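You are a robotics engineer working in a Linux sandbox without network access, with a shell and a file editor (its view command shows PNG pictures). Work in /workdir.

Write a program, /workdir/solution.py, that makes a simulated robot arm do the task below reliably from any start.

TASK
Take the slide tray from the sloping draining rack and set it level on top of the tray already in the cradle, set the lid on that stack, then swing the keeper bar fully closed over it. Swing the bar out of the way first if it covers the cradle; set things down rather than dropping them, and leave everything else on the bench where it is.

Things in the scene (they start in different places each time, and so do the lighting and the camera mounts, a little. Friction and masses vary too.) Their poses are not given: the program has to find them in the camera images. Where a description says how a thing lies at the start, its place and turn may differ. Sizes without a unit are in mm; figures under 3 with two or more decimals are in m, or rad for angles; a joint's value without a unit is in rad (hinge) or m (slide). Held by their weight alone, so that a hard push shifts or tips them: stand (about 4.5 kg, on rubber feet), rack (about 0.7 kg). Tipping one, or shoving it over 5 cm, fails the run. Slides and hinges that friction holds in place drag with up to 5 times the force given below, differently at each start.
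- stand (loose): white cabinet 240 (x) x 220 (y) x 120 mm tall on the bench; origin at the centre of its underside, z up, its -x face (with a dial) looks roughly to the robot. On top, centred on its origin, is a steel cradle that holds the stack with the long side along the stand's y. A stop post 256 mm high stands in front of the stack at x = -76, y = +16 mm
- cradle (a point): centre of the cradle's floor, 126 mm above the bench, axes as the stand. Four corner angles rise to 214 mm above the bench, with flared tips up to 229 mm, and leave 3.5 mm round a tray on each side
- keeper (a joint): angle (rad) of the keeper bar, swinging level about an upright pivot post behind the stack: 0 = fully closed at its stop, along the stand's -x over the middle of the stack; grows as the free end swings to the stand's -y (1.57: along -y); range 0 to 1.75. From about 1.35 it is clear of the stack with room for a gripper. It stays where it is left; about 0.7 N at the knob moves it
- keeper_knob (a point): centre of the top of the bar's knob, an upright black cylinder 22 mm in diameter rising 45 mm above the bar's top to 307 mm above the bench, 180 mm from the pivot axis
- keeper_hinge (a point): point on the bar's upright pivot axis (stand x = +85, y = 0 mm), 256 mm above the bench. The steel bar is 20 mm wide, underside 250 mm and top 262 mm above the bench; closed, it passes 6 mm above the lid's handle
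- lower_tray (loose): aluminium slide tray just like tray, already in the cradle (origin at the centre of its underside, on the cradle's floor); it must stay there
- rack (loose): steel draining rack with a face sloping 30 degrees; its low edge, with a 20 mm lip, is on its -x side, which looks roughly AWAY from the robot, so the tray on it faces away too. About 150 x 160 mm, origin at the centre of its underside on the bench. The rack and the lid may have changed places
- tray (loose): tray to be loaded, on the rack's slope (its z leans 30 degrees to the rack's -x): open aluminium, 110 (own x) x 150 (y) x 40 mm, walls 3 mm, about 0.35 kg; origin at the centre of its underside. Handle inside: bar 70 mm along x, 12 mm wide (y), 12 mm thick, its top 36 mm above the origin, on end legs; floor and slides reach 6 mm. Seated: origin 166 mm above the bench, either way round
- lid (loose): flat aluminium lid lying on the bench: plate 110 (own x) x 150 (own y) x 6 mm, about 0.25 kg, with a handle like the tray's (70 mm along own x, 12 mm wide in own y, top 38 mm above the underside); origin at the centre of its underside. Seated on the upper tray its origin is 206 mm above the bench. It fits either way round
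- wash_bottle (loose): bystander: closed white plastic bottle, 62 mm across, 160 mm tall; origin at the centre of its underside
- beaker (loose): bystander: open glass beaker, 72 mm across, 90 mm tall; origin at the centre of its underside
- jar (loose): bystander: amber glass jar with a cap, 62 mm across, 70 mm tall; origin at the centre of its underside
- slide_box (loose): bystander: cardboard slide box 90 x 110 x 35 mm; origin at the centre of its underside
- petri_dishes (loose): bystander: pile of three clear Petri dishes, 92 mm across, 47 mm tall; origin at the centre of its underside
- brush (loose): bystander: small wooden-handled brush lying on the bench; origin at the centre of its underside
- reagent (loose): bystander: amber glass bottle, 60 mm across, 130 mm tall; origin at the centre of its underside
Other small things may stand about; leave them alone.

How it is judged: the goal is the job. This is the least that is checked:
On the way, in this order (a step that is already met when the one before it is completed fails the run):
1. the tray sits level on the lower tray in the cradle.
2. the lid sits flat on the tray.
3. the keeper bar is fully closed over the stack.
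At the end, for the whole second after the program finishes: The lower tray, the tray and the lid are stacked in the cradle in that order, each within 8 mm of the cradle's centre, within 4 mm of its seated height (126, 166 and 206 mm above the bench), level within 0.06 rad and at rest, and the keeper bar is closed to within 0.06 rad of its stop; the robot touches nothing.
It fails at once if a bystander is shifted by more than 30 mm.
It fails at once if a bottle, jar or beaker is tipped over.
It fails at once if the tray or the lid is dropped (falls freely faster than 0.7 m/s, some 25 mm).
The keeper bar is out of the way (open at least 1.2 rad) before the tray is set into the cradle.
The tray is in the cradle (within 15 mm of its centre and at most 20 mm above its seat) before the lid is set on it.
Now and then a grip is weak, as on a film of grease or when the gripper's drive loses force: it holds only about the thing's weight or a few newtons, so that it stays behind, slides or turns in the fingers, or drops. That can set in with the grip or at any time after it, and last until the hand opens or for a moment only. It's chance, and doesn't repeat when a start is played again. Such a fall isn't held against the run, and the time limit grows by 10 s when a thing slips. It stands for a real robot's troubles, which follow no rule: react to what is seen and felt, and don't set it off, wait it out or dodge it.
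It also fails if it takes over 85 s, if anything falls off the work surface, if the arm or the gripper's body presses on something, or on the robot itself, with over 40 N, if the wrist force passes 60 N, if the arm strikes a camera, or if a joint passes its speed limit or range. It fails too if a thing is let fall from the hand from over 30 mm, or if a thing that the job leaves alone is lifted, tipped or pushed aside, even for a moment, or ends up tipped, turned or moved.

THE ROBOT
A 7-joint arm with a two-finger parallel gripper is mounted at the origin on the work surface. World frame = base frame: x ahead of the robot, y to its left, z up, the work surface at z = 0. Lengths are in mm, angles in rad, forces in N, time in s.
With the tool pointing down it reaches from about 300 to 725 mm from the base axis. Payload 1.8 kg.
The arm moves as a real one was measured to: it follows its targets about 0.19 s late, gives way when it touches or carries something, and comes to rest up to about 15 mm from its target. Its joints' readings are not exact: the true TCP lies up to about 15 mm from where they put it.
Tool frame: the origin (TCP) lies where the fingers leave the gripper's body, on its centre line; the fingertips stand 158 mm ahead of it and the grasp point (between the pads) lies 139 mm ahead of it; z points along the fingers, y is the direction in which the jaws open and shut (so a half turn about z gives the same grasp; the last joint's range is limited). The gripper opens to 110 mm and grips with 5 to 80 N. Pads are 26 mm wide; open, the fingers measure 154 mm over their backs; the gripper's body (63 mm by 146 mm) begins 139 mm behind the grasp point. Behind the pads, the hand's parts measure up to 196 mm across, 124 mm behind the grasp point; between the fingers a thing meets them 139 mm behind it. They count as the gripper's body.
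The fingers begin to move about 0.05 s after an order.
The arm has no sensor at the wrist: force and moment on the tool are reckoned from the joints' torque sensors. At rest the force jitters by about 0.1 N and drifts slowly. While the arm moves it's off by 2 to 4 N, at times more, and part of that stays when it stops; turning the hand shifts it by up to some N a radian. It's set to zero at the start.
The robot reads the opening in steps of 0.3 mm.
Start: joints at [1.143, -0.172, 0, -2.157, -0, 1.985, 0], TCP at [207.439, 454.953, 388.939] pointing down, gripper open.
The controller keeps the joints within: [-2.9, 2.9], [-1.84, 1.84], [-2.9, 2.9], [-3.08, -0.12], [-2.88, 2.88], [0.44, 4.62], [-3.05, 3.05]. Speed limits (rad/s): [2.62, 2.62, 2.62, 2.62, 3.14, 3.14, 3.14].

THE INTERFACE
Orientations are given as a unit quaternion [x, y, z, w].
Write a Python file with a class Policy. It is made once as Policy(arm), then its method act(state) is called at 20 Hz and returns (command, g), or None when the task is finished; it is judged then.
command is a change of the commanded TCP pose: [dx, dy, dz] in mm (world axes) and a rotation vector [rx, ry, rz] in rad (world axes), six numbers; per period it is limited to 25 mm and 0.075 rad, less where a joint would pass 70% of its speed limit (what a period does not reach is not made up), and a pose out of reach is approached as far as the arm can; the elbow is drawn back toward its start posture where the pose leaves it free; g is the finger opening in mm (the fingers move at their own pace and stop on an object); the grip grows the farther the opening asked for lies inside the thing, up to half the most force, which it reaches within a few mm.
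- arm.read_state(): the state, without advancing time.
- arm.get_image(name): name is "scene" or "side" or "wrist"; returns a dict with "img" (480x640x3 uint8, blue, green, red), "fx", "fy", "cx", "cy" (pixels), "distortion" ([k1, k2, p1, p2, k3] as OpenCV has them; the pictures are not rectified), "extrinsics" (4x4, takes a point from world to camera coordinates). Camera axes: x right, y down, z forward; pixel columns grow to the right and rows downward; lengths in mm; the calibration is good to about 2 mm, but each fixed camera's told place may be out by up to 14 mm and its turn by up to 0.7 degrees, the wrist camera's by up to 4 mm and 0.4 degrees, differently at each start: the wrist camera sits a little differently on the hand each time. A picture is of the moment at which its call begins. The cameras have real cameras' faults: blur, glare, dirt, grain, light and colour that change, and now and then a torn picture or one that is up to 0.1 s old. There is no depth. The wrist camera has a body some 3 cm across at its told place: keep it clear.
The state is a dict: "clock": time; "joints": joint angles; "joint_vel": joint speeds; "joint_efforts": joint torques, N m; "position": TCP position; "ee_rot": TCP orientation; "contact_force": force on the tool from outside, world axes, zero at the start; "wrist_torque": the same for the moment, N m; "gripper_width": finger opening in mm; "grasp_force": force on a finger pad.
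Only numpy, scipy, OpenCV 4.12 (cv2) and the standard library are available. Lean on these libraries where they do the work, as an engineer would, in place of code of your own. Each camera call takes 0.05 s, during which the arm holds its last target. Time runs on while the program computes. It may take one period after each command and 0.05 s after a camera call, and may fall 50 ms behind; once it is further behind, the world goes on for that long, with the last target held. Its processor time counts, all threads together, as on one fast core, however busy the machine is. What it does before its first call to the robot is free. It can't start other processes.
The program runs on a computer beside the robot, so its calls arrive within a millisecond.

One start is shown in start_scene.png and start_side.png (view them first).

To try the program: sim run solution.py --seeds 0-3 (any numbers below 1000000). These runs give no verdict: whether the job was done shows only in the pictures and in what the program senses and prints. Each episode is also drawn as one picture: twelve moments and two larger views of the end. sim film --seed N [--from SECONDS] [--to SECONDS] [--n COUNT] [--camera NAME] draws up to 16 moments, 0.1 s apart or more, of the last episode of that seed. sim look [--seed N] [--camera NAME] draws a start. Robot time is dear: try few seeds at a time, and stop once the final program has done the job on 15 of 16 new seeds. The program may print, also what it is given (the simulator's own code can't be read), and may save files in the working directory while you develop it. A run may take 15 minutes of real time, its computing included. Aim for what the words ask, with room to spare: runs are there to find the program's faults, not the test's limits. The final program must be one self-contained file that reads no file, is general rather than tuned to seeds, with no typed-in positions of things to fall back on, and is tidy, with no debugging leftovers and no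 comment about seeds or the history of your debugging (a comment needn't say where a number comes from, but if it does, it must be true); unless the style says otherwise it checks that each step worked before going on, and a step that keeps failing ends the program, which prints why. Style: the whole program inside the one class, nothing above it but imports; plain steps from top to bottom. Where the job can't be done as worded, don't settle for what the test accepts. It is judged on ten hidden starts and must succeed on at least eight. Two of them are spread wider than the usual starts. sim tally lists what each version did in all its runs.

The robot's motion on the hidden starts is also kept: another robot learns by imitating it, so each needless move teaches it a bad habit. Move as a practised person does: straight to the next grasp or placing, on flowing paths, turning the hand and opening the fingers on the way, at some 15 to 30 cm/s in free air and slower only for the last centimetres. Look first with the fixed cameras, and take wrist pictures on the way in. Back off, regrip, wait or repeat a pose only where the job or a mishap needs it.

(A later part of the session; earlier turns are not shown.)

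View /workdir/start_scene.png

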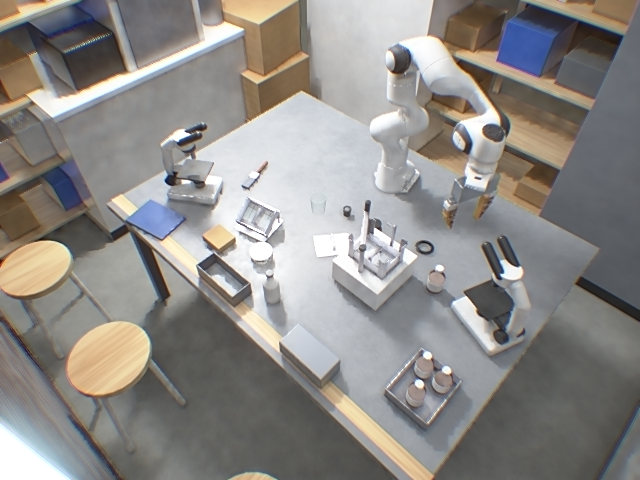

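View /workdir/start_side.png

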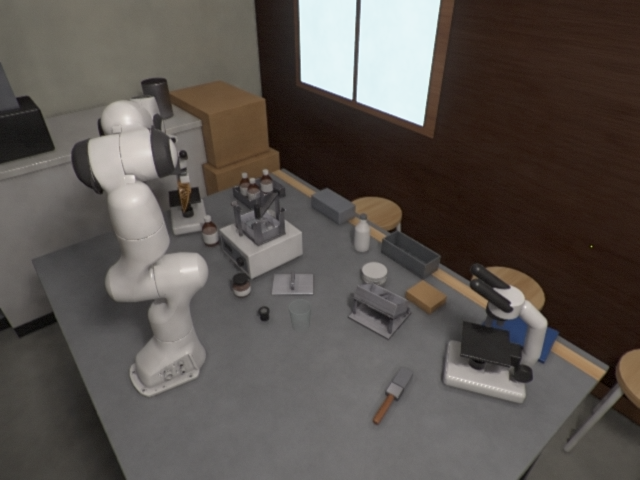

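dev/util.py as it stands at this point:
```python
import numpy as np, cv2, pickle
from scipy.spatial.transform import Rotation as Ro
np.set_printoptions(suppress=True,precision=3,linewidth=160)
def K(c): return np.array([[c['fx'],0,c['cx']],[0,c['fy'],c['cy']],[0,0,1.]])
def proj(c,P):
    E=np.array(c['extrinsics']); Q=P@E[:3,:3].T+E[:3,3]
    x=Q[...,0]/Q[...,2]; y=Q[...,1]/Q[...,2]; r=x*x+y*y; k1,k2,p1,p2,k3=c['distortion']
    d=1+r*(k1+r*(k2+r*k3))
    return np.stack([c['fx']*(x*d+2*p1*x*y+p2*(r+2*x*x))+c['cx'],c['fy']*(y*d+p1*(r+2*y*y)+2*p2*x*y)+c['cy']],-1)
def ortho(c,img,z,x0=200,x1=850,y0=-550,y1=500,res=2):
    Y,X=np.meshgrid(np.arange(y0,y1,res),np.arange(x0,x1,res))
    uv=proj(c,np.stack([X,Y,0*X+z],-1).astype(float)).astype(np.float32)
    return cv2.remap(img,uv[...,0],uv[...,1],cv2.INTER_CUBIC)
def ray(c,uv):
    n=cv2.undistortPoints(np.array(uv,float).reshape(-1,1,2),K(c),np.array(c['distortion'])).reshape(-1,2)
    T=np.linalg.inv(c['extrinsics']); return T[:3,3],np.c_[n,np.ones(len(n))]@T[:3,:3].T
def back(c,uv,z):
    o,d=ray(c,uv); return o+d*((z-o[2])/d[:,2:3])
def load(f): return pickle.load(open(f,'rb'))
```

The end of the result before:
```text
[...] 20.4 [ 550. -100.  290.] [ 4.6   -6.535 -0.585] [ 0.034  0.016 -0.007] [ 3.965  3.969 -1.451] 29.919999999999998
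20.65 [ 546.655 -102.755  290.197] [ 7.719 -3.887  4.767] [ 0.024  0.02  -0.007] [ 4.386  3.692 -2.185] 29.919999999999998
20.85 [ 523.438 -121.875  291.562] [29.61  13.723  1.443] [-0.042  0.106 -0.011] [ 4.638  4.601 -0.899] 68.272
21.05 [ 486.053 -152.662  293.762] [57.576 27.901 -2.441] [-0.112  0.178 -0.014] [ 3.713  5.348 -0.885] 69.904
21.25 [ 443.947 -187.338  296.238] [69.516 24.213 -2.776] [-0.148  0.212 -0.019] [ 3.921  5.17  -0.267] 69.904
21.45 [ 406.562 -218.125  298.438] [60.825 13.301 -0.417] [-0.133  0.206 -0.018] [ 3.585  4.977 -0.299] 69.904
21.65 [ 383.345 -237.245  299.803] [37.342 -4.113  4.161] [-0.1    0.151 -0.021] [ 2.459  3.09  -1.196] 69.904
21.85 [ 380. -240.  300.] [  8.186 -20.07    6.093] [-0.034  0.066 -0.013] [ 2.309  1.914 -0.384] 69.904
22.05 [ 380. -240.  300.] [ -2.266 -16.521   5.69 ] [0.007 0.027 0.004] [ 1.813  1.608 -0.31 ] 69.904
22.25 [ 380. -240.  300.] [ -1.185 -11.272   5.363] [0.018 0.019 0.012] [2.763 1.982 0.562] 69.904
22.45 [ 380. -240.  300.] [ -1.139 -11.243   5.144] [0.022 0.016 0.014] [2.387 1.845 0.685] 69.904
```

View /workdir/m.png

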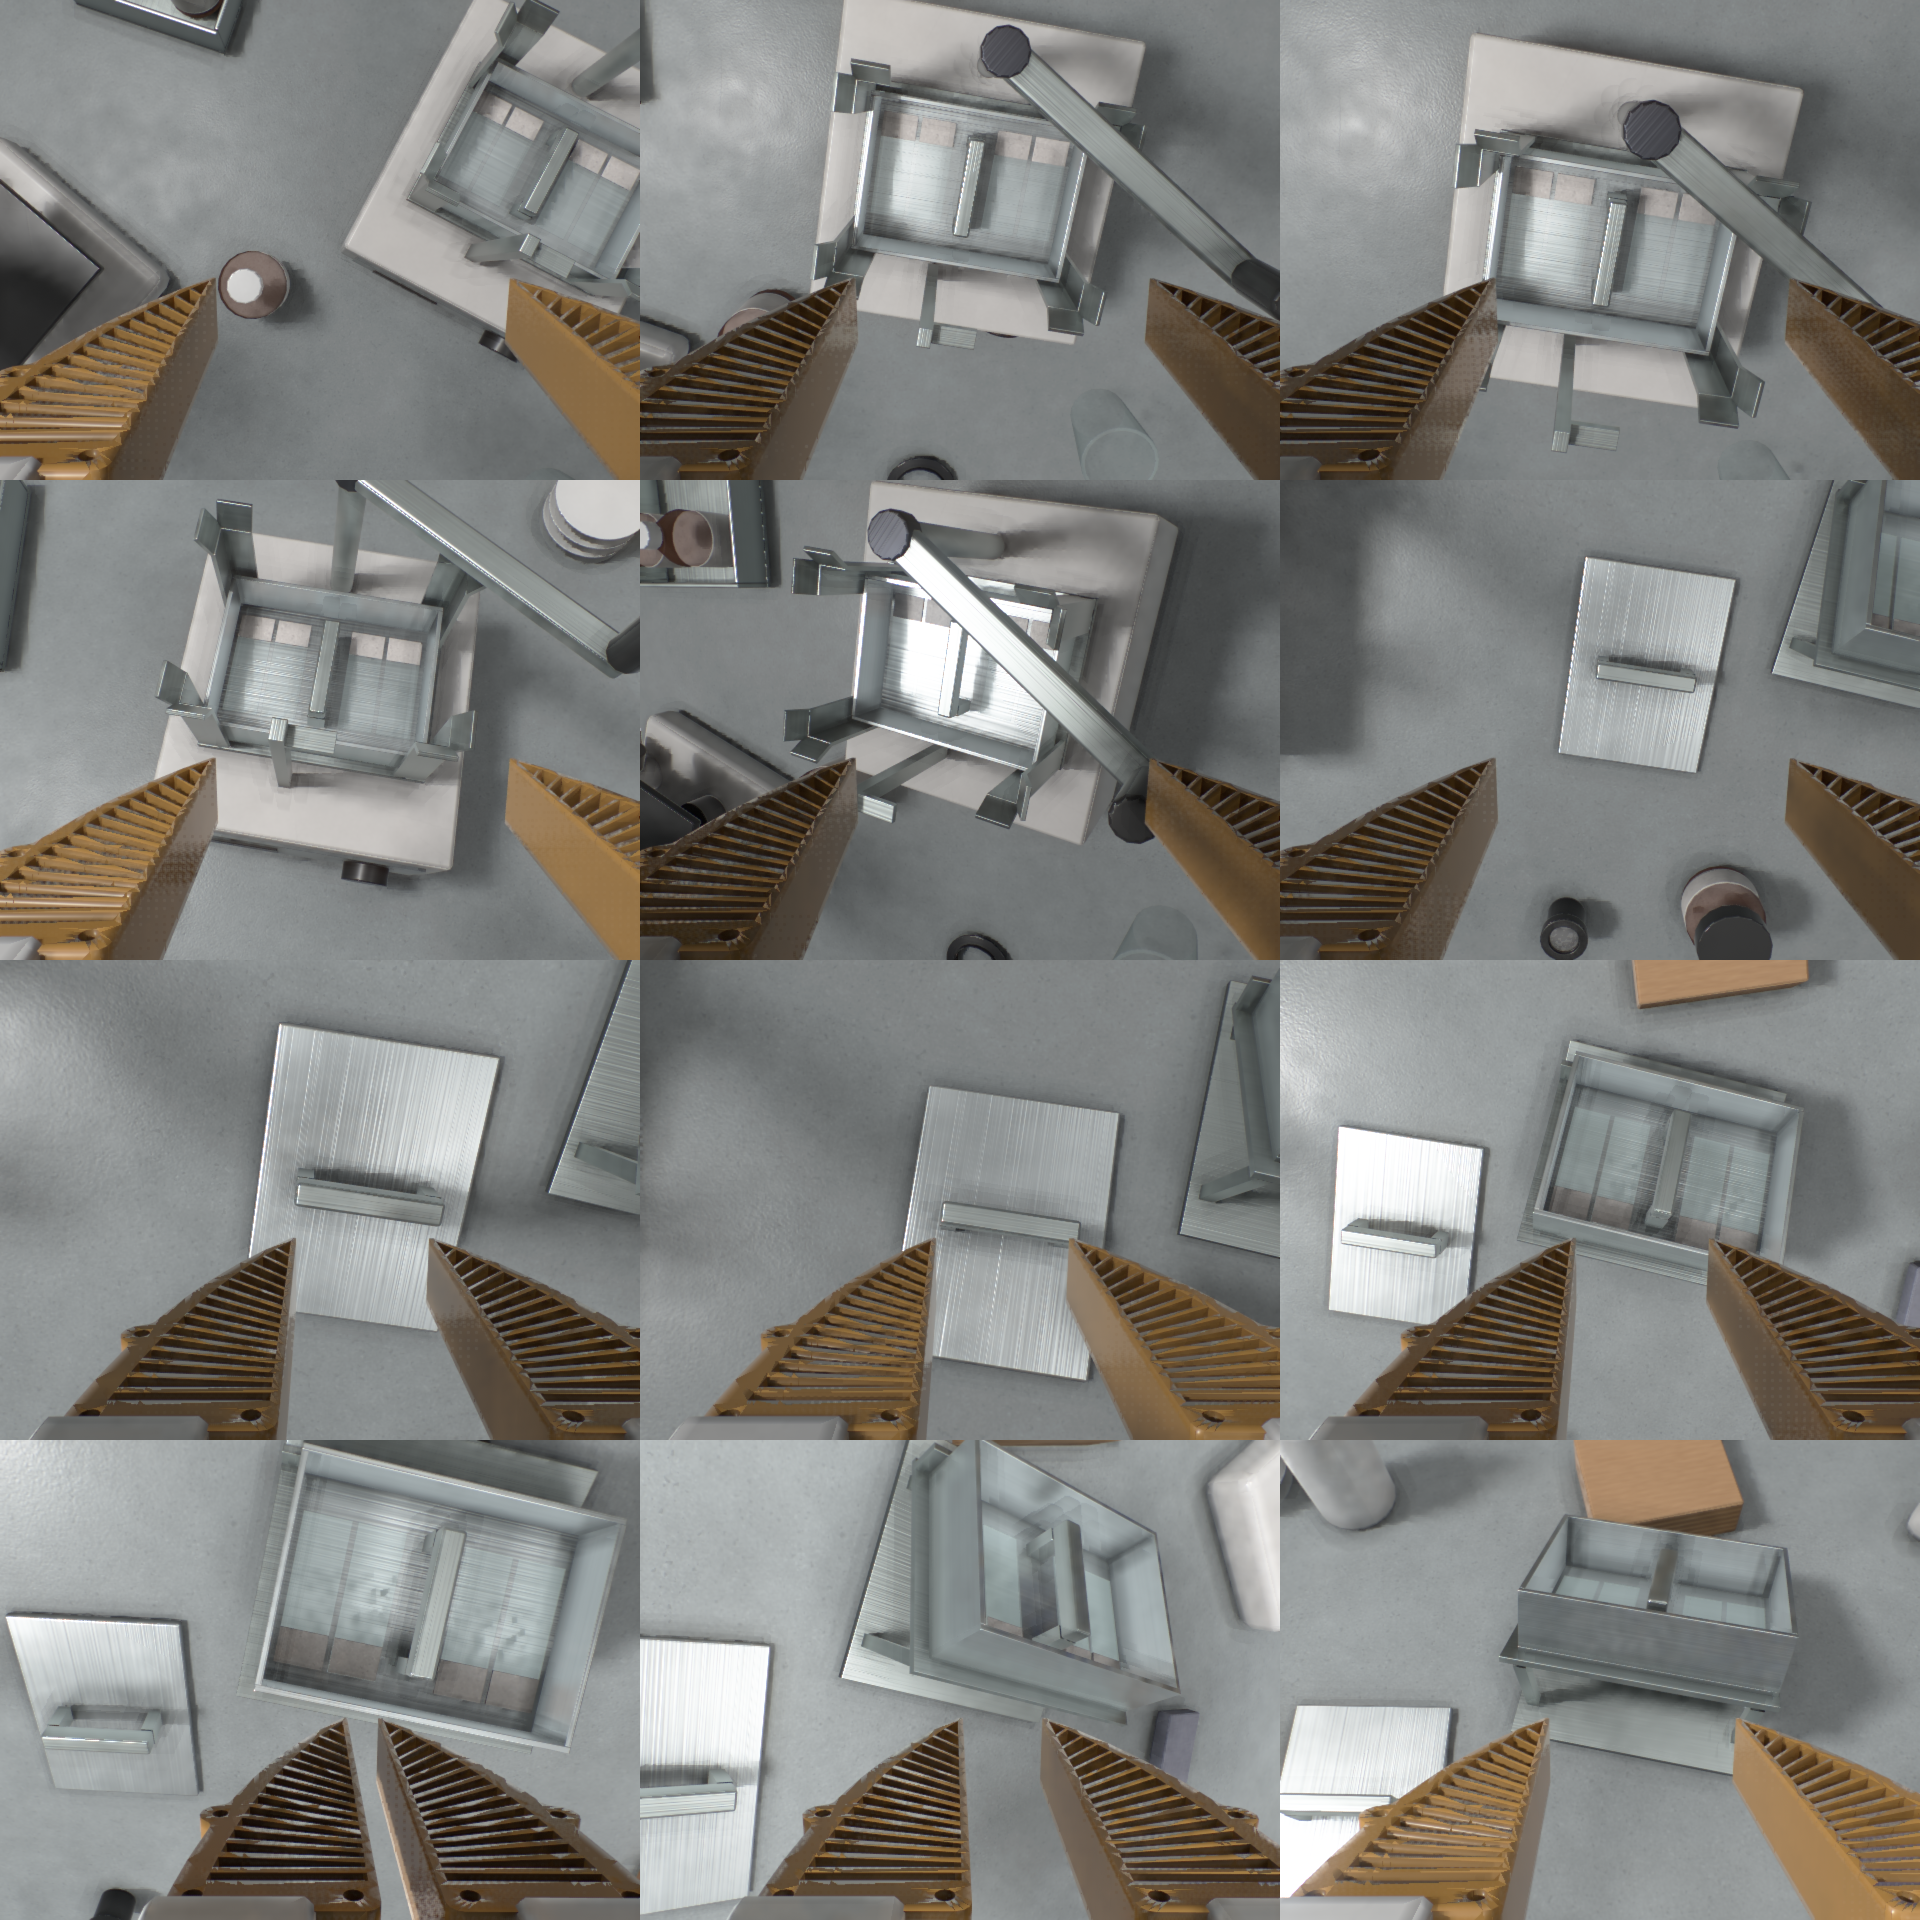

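```bash
cd /workdir; cat >> dev/util.py <<'E'
DH=[(0,333,0),(0,0,-1),(0,316,1),(82.5,0,1),(-82.5,384,-1),(0,0,1),(88,0,1)]
def fk(q,all=False):
    T=np.eye(4);L=[]
    for (a,d,al),t in zip(DH,q):
        ca,sa=(1,0) if al==0 else (0,al);c,s=np.cos(t),np.sin(t)
        T=T@np.array([[c,-s,0,a],[s*ca,c*ca,-sa,-d*sa],[s*sa,c*sa,ca,d*ca],[0,0,0,1]]);L.append(T)
    return L if all else T
def pose(st):
    T=np.eye(4);T[:3,:3]=Ro.from_quat(st['ee_rot']).as_matrix();T[:3,3]=st['position'];return T
E
python3 -c "
import sys;sys.path.insert(0,'dev')
from util import *
log,im=load('data/survey.pkl')
for st,p,q in log[::100]: print(np.linalg.inv(fk(st['joints']))@pose(st))
np.set_printoptions(precision=2)
for st,p,q in log[::2]:
  if 5.5<st['clock']<7.2 or 17<st['clock']<20.5: print(round(st['clock'],2),st['joints'],st['joint_vel'],st['joint_efforts'][[1,3]])
for c in im[::2]: 
  X=np.linalg.inv(c['extrinsics']@pose(c['st']));print(c['tag'],X[:3,3],Ro.from_matrix(X[:3,:3]).as_rotvec()*100)
"
```

```text
[[  1.   -0.   -0.   -0. ]
 [  0.    1.   -0.   -0. ]
 [  0.    0.    1.  190.5]
 [  0.    0.    0.    1. ]]
[[  1.   -0.   -0.    0. ]
 [  0.    1.   -0.   -0. ]
 [  0.    0.    1.  190.5]
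 [  0.    0.    0.    1. ]]
[[  1.    0.   -0.   -0. ]
 [ -0.    1.   -0.   -0. ]
 [ -0.    0.    1.  190.5]
 [  0.    0.    0.    1. ]]
[[  1.   -0.    0.    0. ]
 [  0.    1.   -0.   -0. ]
 [ -0.    0.    1.  190.5]
 [  0.    0.    0.    1. ]]
[[  1.   -0.    0.    0. ]
 [  0.    1.   -0.   -0. ]
 [ -0.    0.    1.  190.5]
 [  0.    0.    0.    1. ]]
5.55 [ 0.53  0.37 -0.1  -1.24  0.03  1.6   0.44] [-0.03 -0.    0.04  0.   -0.    0.   -0.  ] [-46.63  26.01]
5.7 [ 0.53  0.37 -0.1  -1.24  0.03  1.6   0.44] [-0.02  0.    0.03 -0.   -0.    0.   -0.  ] [-46.91  25.78]
5.8 [ 0.52  0.37 -0.1  -1.24  0.03  1.6   0.44] [-0.   -0.02  0.02 -0.04  0.    0.1   0.  ] [-48.96  24.07]
5.9 [ 0.52  0.36 -0.09 -1.26  0.03  1.63  0.44] [ 0.01 -0.25  0.09 -0.46 -0.1   0.48  0.  ] [-50.24  23.66]
6.0 [ 0.53  0.32 -0.08 -1.33  0.01  1.69  0.45] [ 0.1  -0.56  0.09 -0.91 -0.27  0.76  0.18] [-50.15  24.38]
6.1 [ 0.54  0.25 -0.07 -1.43 -0.03  1.78  0.48] [ 0.18 -0.81  0.13 -1.1  -0.42  0.97  0.38] [-54.58  29.72]
6.2 [ 0.56  0.16 -0.06 -1.54 -0.08  1.87  0.53] [ 0.21 -1.03  0.19 -1.08 -0.53  0.98  0.56] [-50.    28.79]
6.3 [ 0.58  0.05 -0.03 -1.65 -0.13  1.97  0.59] [ 0.18 -1.16  0.26 -1.09 -0.59  0.86  0.67] [-41.58  26.15]
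6.4 [ 0.6  -0.07 -0.   -1.76 -0.19  2.04  0.66] [ 0.11 -1.17  0.32 -1.16 -0.6   0.7   0.71] [-32.54  23.54]
6.5 [ 0.6  -0.18  0.03 -1.88 -0.25  2.11  0.73] [ 0.04 -1.07  0.35 -1.26 -0.55  0.54  0.68] [-24.93  21.62]
6.6 [ 0.61 -0.28  0.06 -2.01 -0.3   2.15  0.79] [ 0.   -0.87  0.34 -1.39 -0.44  0.4   0.59] [-19.15  20.64]
6.7 [ 0.61 -0.35  0.1  -2.16 -0.34  2.19  0.85] [-0.   -0.59  0.26 -1.35 -0.33  0.39  0.5 ] [-20.86  26.47]
6.8 [ 0.61 -0.4   0.11 -2.27 -0.36  2.23  0.89] [-0.   -0.33  0.13 -0.85 -0.18  0.33  0.3 ] [-22.76  30.48]
6.9 [ 0.61 -0.42  0.12 -2.33 -0.38  2.25  0.91] [-0.   -0.18  0.   -0.36 -0.06  0.17  0.07] [-21.7   28.94]
7.0 [ 0.6  -0.44  0.12 -2.35 -0.38  2.26  0.91] [-0.03 -0.1  -0.   -0.09 -0.01  0.06 -0.  ] [-20.46  26.58]
7.1 [ 0.6  -0.44  0.12 -2.35 -0.38  2.27  0.91] [-0.02 -0.05  0.    0.    0.    0.01 -0.  ] [-20.02  25.72]
17.1 [-0.27  0.15 -0.19 -1.75  0.04  1.91 -0.46] [-0.06  0.    0.07  0.   -0.01 -0.   -0.  ] [-38.77  26.24]
17.25 [-0.28  0.15 -0.18 -1.75  0.04  1.91 -0.46] [-0.04  0.    0.05  0.   -0.01 -0.01  0.  ] [-38.3   26.25]
17.35 [-0.29  0.16 -0.17 -1.75  0.04  1.9  -0.46] [-0.04  0.1   0.06  0.13 -0.03 -0.19  0.  ] [-35.2   25.62]
17.45 [-0.29  0.18 -0.17 -1.72  0.04  1.87 -0.45] [-0.02  0.39  0.06  0.44 -0.07 -0.46  0.17] [-32.82  24.62]
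17.55 [-0.29  0.24 -0.16 -1.66  0.03  1.81 -0.43] [ 0.    0.77  0.08  0.87 -0.08 -0.72  0.33] [-33.45  24.25]
17.65 [-0.29  0.33 -0.15 -1.55  0.02  1.73 -0.39] [ 0.    1.11  0.07  1.17 -0.04 -0.97  0.38] [-33.1   19.57]
17.75 [-0.29  0.45 -0.15 -1.43  0.02  1.63 -0.35] [ 0.    1.3   0.03  1.15  0.   -1.03  0.32] [-38.55  19.56]
17.85 [-0.29  0.59 -0.15 -1.32  0.02  1.53 -0.33] [-0.02  1.36  0.    1.1  -0.   -0.96  0.24] [-46.53  22.14]
17.95 [-0.29  0.72 -0.15 -1.21  0.02  1.45 -0.31] [-0.04  1.16 -0.    1.15 -0.05 -0.89  0.13] [-65.09  30.41]
18.05 [-0.3   0.8  -0.15 -1.1   0.01  1.38 -0.3 ] [-0.04  0.58  0.01  1.18 -0.01 -0.27  0.05] [-72.29  34.7 ]
18.15 [-0.3   0.84 -0.14 -0.98  0.01  1.37 -0.29] [-0.03  0.14  0.02  0.97 -0.01 -0.1   0.03] [-60.77  25.64]
18.25 [-0.3   0.84 -0.14 -0.91  0.01  1.36 -0.29] [-0.03 -0.    0.03  0.62 -0.   -0.18  0.02] [-52.97  21.35]
18.35 [-0.31  0.84 -0.14 -0.86  0.01  1.34 -0.29] [-0.04  0.    0.04  0.26 -0.02 -0.11  0.01] [-52.01  21.7 ]
18.45 [-0.31  0.84 -0.13 -0.85  0.01  1.34 -0.29] [-0.04  0.01  0.05  0.04 -0.03 -0.02  0.01] [-53.31  23.59]
18.55 [-0.31  0.84 -0.13 -0.85  0.01  1.34 -0.29] [-0.03  0.05  0.04  0.   -0.03 -0.    0.01] [-54.83  24.5 ]
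18.65 [-0.32  0.85 -0.12 -0.85  0.01  1.34 -0.29] [-0.02  0.05  0.03  0.01 -0.02 -0.    0.01] [-55.84  24.91]
18.8 [-0.32  0.85 -0.12 -0.85  0.    1.34 -0.29] [-0.01  0.01  0.02  0.   -0.02 -0.01  0.01] [-56.49  24.61]
18.9 [-0.32  0.85 -0.12 -0.85 -0.    1.34 -0.28] [ 0.01 -0.06  0.05 -0.14 -0.1   0.2   0.04] [-58.61  21.77]
19.0 [-0.31  0.83 -0.11 -0.89 -0.02  1.39 -0.28] [ 0.13 -0.37 -0.   -0.75 -0.22  0.73  0.1 ] [-60.52  22.72]
19.1 [-0.29  0.78 -0.11 -0.99 -0.05  1.48 -0.26] [ 0.27 -0.61  0.   -0.99 -0.38  1.08  0.24] [-69.8   29.97]
19.2 [-0.26  0.71 -0.11 -1.08 -0.1   1.6  -0.23] [ 0.41 -0.86  0.   -0.93 -0.56  1.22  0.42] [-69.87  30.96]
19.3 [-0.21  0.61 -0.11 -1.17 -0.16  1.72 -0.18] [ 0.53 -1.07  0.   -0.88 -0.76  1.23  0.65] [-63.73  28.7 ]
19.4 [-0.16  0.5  -0.11 -1.26 -0.25  1.83 -0.1 ] [ 0.59 -1.15  0.   -0.9  -0.94  1.05  0.85] [-54.84  25.74]
19.5 [-0.1   0.39 -0.11 -1.35 -0.35  1.93 -0.01] [ 0.58 -1.09  0.   -0.99 -1.02  0.77  0.95] [-44.53  21.7 ]
19.6 [-0.04  0.29 -0.11 -1.46 -0.45  1.99  0.08] [ 0.48 -0.89  0.04 -1.14 -0.99  0.52  0.94] [-36.85  19.77]
19.7 [-0.    0.21 -0.11 -1.58 -0.54  2.03  0.17] [ 0.32 -0.61  0.08 -1.3  -0.82  0.34  0.81] [-33.23  18.93]
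19.8 [ 0.02  0.17 -0.1  -1.72 -0.61  2.06  0.24] [ 0.17 -0.31  0.07 -1.44 -0.52  0.22  0.56] [-32.15  18.68]
19.9 [ 0.03  0.15 -0.09 -1.87 -0.64  2.08  0.28] [ 0.05 -0.03  0.03 -1.52 -0.2   0.15  0.29] [-36.26  21.17]
20.0 [ 0.03  0.15 -0.09 -2.   -0.66  2.1   0.31] [-0.02  0.04  0.   -1.09 -0.14  0.28  0.27] [-48.02  32.22]
20.1 [ 0.03  0.15 -0.09 -2.08 -0.67  2.12  0.33] [-0.02 -0.01  0.   -0.43 -0.07  0.14  0.09] [-46.4   29.41]
20.2 [ 0.03  0.15 -0.09 -2.1  -0.67  2.13  0.33] [-0.01 -0.08  0.   -0.06 -0.01  0.02  0.  ] [-42.31  24.75]
20.3 [ 0.03  0.14 -0.09 -2.1  -0.67  2.13  0.33] [-0.   -0.14  0.    0.   -0.    0.01  0.  ] [-39.19  22.87]
20.4 [ 0.03  0.13 -0.09 -2.1  -0.67  2.13  0.33] [ 0.   -0.11  0.    0.   -0.   -0.   -0.  ] [-37.13  21.74]
still [ 76.08 -16.   -63.35] [-18.18 -17.98 156.3 ]
mv [ 76.08 -16.   -63.36] [-18.18 -17.98 156.3 ]
mv [ 76.08 -16.01 -63.35] [-18.18 -17.98 156.3 ]
mv [ 76.08 -16.   -63.36] [-18.18 -17.98 156.3 ]
mv [ 76.08 -16.   -63.35] [-18.18 -17.98 156.3 ]
still [ 76.08 -16.   -63.36] [-18.18 -17.98 156.3 ]
still [ 76.08 -16.   -63.36] [-18.18 -17.98 156.3 ]
mv [ 76.08 -16.   -63.36] [-18.18 -17.98 156.3 ]
mv [ 76.08 -16.   -63.36] [-18.18 -17.98 156.3 ]
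mv [ 76.08 -16.   -63.36] [-18.18 -17.98 156.3 ]
mv [ 76.08 -16.   -63.36] [-18.18 -17.98 156.3 ]
mv [ 76.08 -16.   -63.36] [-18.18 -17.98 156.3 ]
still [ 76.08 -16.   -63.35] [-18.18 -17.98 156.3 ]
still [ 76.08 -16.   -63.36] [-18.18 -17.98 156.3 ]
still [ 76.08 -16.01 -63.36] [-18.18 -17.98 156.3 ]
```

```bash
cd /workdir; cat > dev/meas.py <<'E'
from util import *
log,im=load('data/survey.pkl')
S=[c for c in im if c['tag']=='still'][1:]
def loc(k,p): return (p[0]-640*(k%3),p[1]-480*(k//3))
def tri(*obs):
    A=np.zeros((3,3));b=np.zeros(3)
    for k,p in obs:
        o,d=ray(S[k],[loc(k,p)]);d=d[0]/np.linalg.norm(d);M=np.eye(3)-np.outer(d,d);A+=M;b+=M@o
    return np.linalg.solve(A,b)
def pnp(k,P,uv):
    ok,r,t=cv2.solvePnP(np.array(P,float),np.array([loc(k,p) for p in uv],float),K(S[k]),S[k]['distortion'],flags=cv2.SOLVEPNP_SQPNP)
    E=np.eye(4);E[:3,:3]=cv2.Rodrigues(r)[0];E[:3,3]=t.ravel()
    T=np.linalg.inv(S[k]['extrinsics'])@E;print('pose',k,T[:3,3],Ro.from_matrix(T[:3,:3]).as_euler('ZYX'))
    S[k]=dict(S[k],extrinsics=E)
pnp(2,[(120,110,120),(120,-110,120),(-55,-75,166),(35,6,162),(-35,6,162),(-35,-6,162),(-76,16,256)],[(1471,33),(1804,89),(1708,354),(1610,198),(1592,304),(1609,306),(1560,441)])
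pnp(3,[(-120,-110,120),(55,75,166),(55,-75,166),(35,6,162),(-35,6,162),(-76,16,256)],[(452,869),(229,575),(443,608),(324,621),(309,711),(278,725)])
b=lambda k,p,z:back(S[k],[loc(k,q) for q in p],z)
print('tips',b(2,[(1476,129),(1520,135),(1457,145),(1455,187),(1699,422),(1739,427),(1764,381),(1757,417)],229))
print('angle',b(2,[(1481,149),(1479,185),(1702,395),(1740,400),(1744,368)],214))
print('post',b(2,[(1553,431),(1568,433),(1566,452),(1551,450)],256),b(2,[(1619,430),(1617,450)],248))
print('cap',b(2,[(1622,130),(1680,130),(1651,101),(1651,159)],268))
print('dial',b(3,[(342,878),(386,884)],60))
print('tipz',tri((2,(1476,129)),(3,(217,499))),tri((2,(1619,430)),(3,(336,738))))
rim=[(-55,-75,40),(-55,75,40),(55,75,40),(55,-75,40)]
pnp(8,rim,[(1574,1054),(1803,1107),(1777,1263),(1533,1213)])
pnp(11,rim,[(1566,1515),(1787,1548),(1797,1636),(1518,1590)])
pnp(10,rim[1:]+[(55,-75,0)],[(1156,1532),(1180,1691),(980,1624),(912,1672)])
S=[c for c in im if c['tag']=='still'][1:]
print('rim',[tri((8,a),(11,c)) for a,c in zip([(1574,1054),(1803,1107),(1777,1263),(1533,1213)],[(1566,1515),(1787,1548),(1797,1636),(1518,1590)])])
print('base',b(10,[(841,1678)],4),b(5,[(1773,672)],4),b(6,[(549,1192)],4),b(7,[(1179,1233),(1229,982)],4),b(11,[(1733,1773)],4))
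print('slope',tri((8,(1516,1243)),(11,(1500,1657))),tri((10,(1127,1722)),(11,(1779,1706))))
print('lip',tri((8,(1786,1092)),(9,(598,1469))))
# fingers
R=[]
for s in range(24):
    d=load(f'data/s{s}.pkl');R.append(d['wrist'][0]['img'][240:])
cv2.imwrite('m.png',np.vstack([np.hstack(R[k:k+3]) for k in range(0,24,3)]))
c=dict(S[5]);c['extrinsics']=c['extrinsics']@pose(c['st'])
print(proj(c,np.array([[13,-55,158],[13,55,158],[-13,-55,158],[-13,55,158.]])))
cv2.imwrite('m2.png',cv2.resize(np.vstack([S[5]['img'][240:],S[6]['img'][240:],S[9]['img'][240:]]),None,fx=2.5,fy=2.5,interpolation=cv2.INTER_CUBIC))
E
python3 dev/meas.py
```

View /workdir/m.png

View /workdir/m2.png

```text
pose 2 [585.935 286.763   2.472] [-0.173 -0.034 -0.008]
pose 3 [578.435 299.092   9.395] [-0.155  0.     0.015]
tips [[ 71.072  80.945 229.   ]
 [ 71.689  59.224 229.   ]
 [ 61.797  89.355 229.   ]
 [ 40.735  88.191 229.   ]
 [-69.87  -60.777 229.   ]
 [-69.298 -83.602 229.   ]
 [-39.246 -90.823 229.   ]
 [-61.508 -92.126 229.   ]]
angle [[ 59.774  79.827 214.   ]
 [ 40.818  78.731 214.   ]
 [-60.811 -63.277 214.   ]
 [-60.375 -85.774 214.   ]
 [-40.072 -83.488 214.   ]]
post [[-71.801  20.126 256.   ]
 [-71.709  12.341 256.   ]
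 [-82.863  11.683 256.   ]
 [-82.944  19.539 256.   ]] [[-70.619 -14.466 248.   ]
 [-82.622 -15.483 248.   ]]
cap [[ 84.756  12.368 268.   ]
 [ 88.751 -12.194 268.   ]
 [ 98.631   2.346 268.   ]
 [ 74.573  -2.233 268.   ]]
dial [[-133.418  -38.586   60.   ]
 [-132.564  -73.364   60.   ]]
tipz [ 71.005  80.98  228.212] [-73.721 -14.469 243.009]
pose 8 [ 555.103 -291.663   46.243] [ 2.876 -0.505  0.085]
pose 11 [ 590.112 -300.17    56.634] [ 2.782 -0.51   0.023]
pose 10 [ 597.582 -278.14    73.532] [ 2.821 -0.528 -0.019]
rim [array([ 635.272, -242.817,  118.683]), array([ 603.94 , -371.753,  101.942]), array([ 524.602, -344.936,  148.497]), array([ 558.032, -218.513,  165.857])]
base [[ 550.938 -194.578    4.   ]] [[ 506.068 -191.954    4.   ]] [[ 503.939 -188.376    4.   ]] [[ 505.58  -184.909    4.   ]
 [ 655.463 -223.563    4.   ]] [[ 499.054 -339.995    4.   ]]
slope [ 536.626 -205.748  143.78 ] [ 515.897 -355.679   82.154]
lip [ 612.404 -415.991  -53.666]
[[207.483 276.811]
 [498.751 276.838]
 [210.047 341.438]
 [494.063 341.486]]
```

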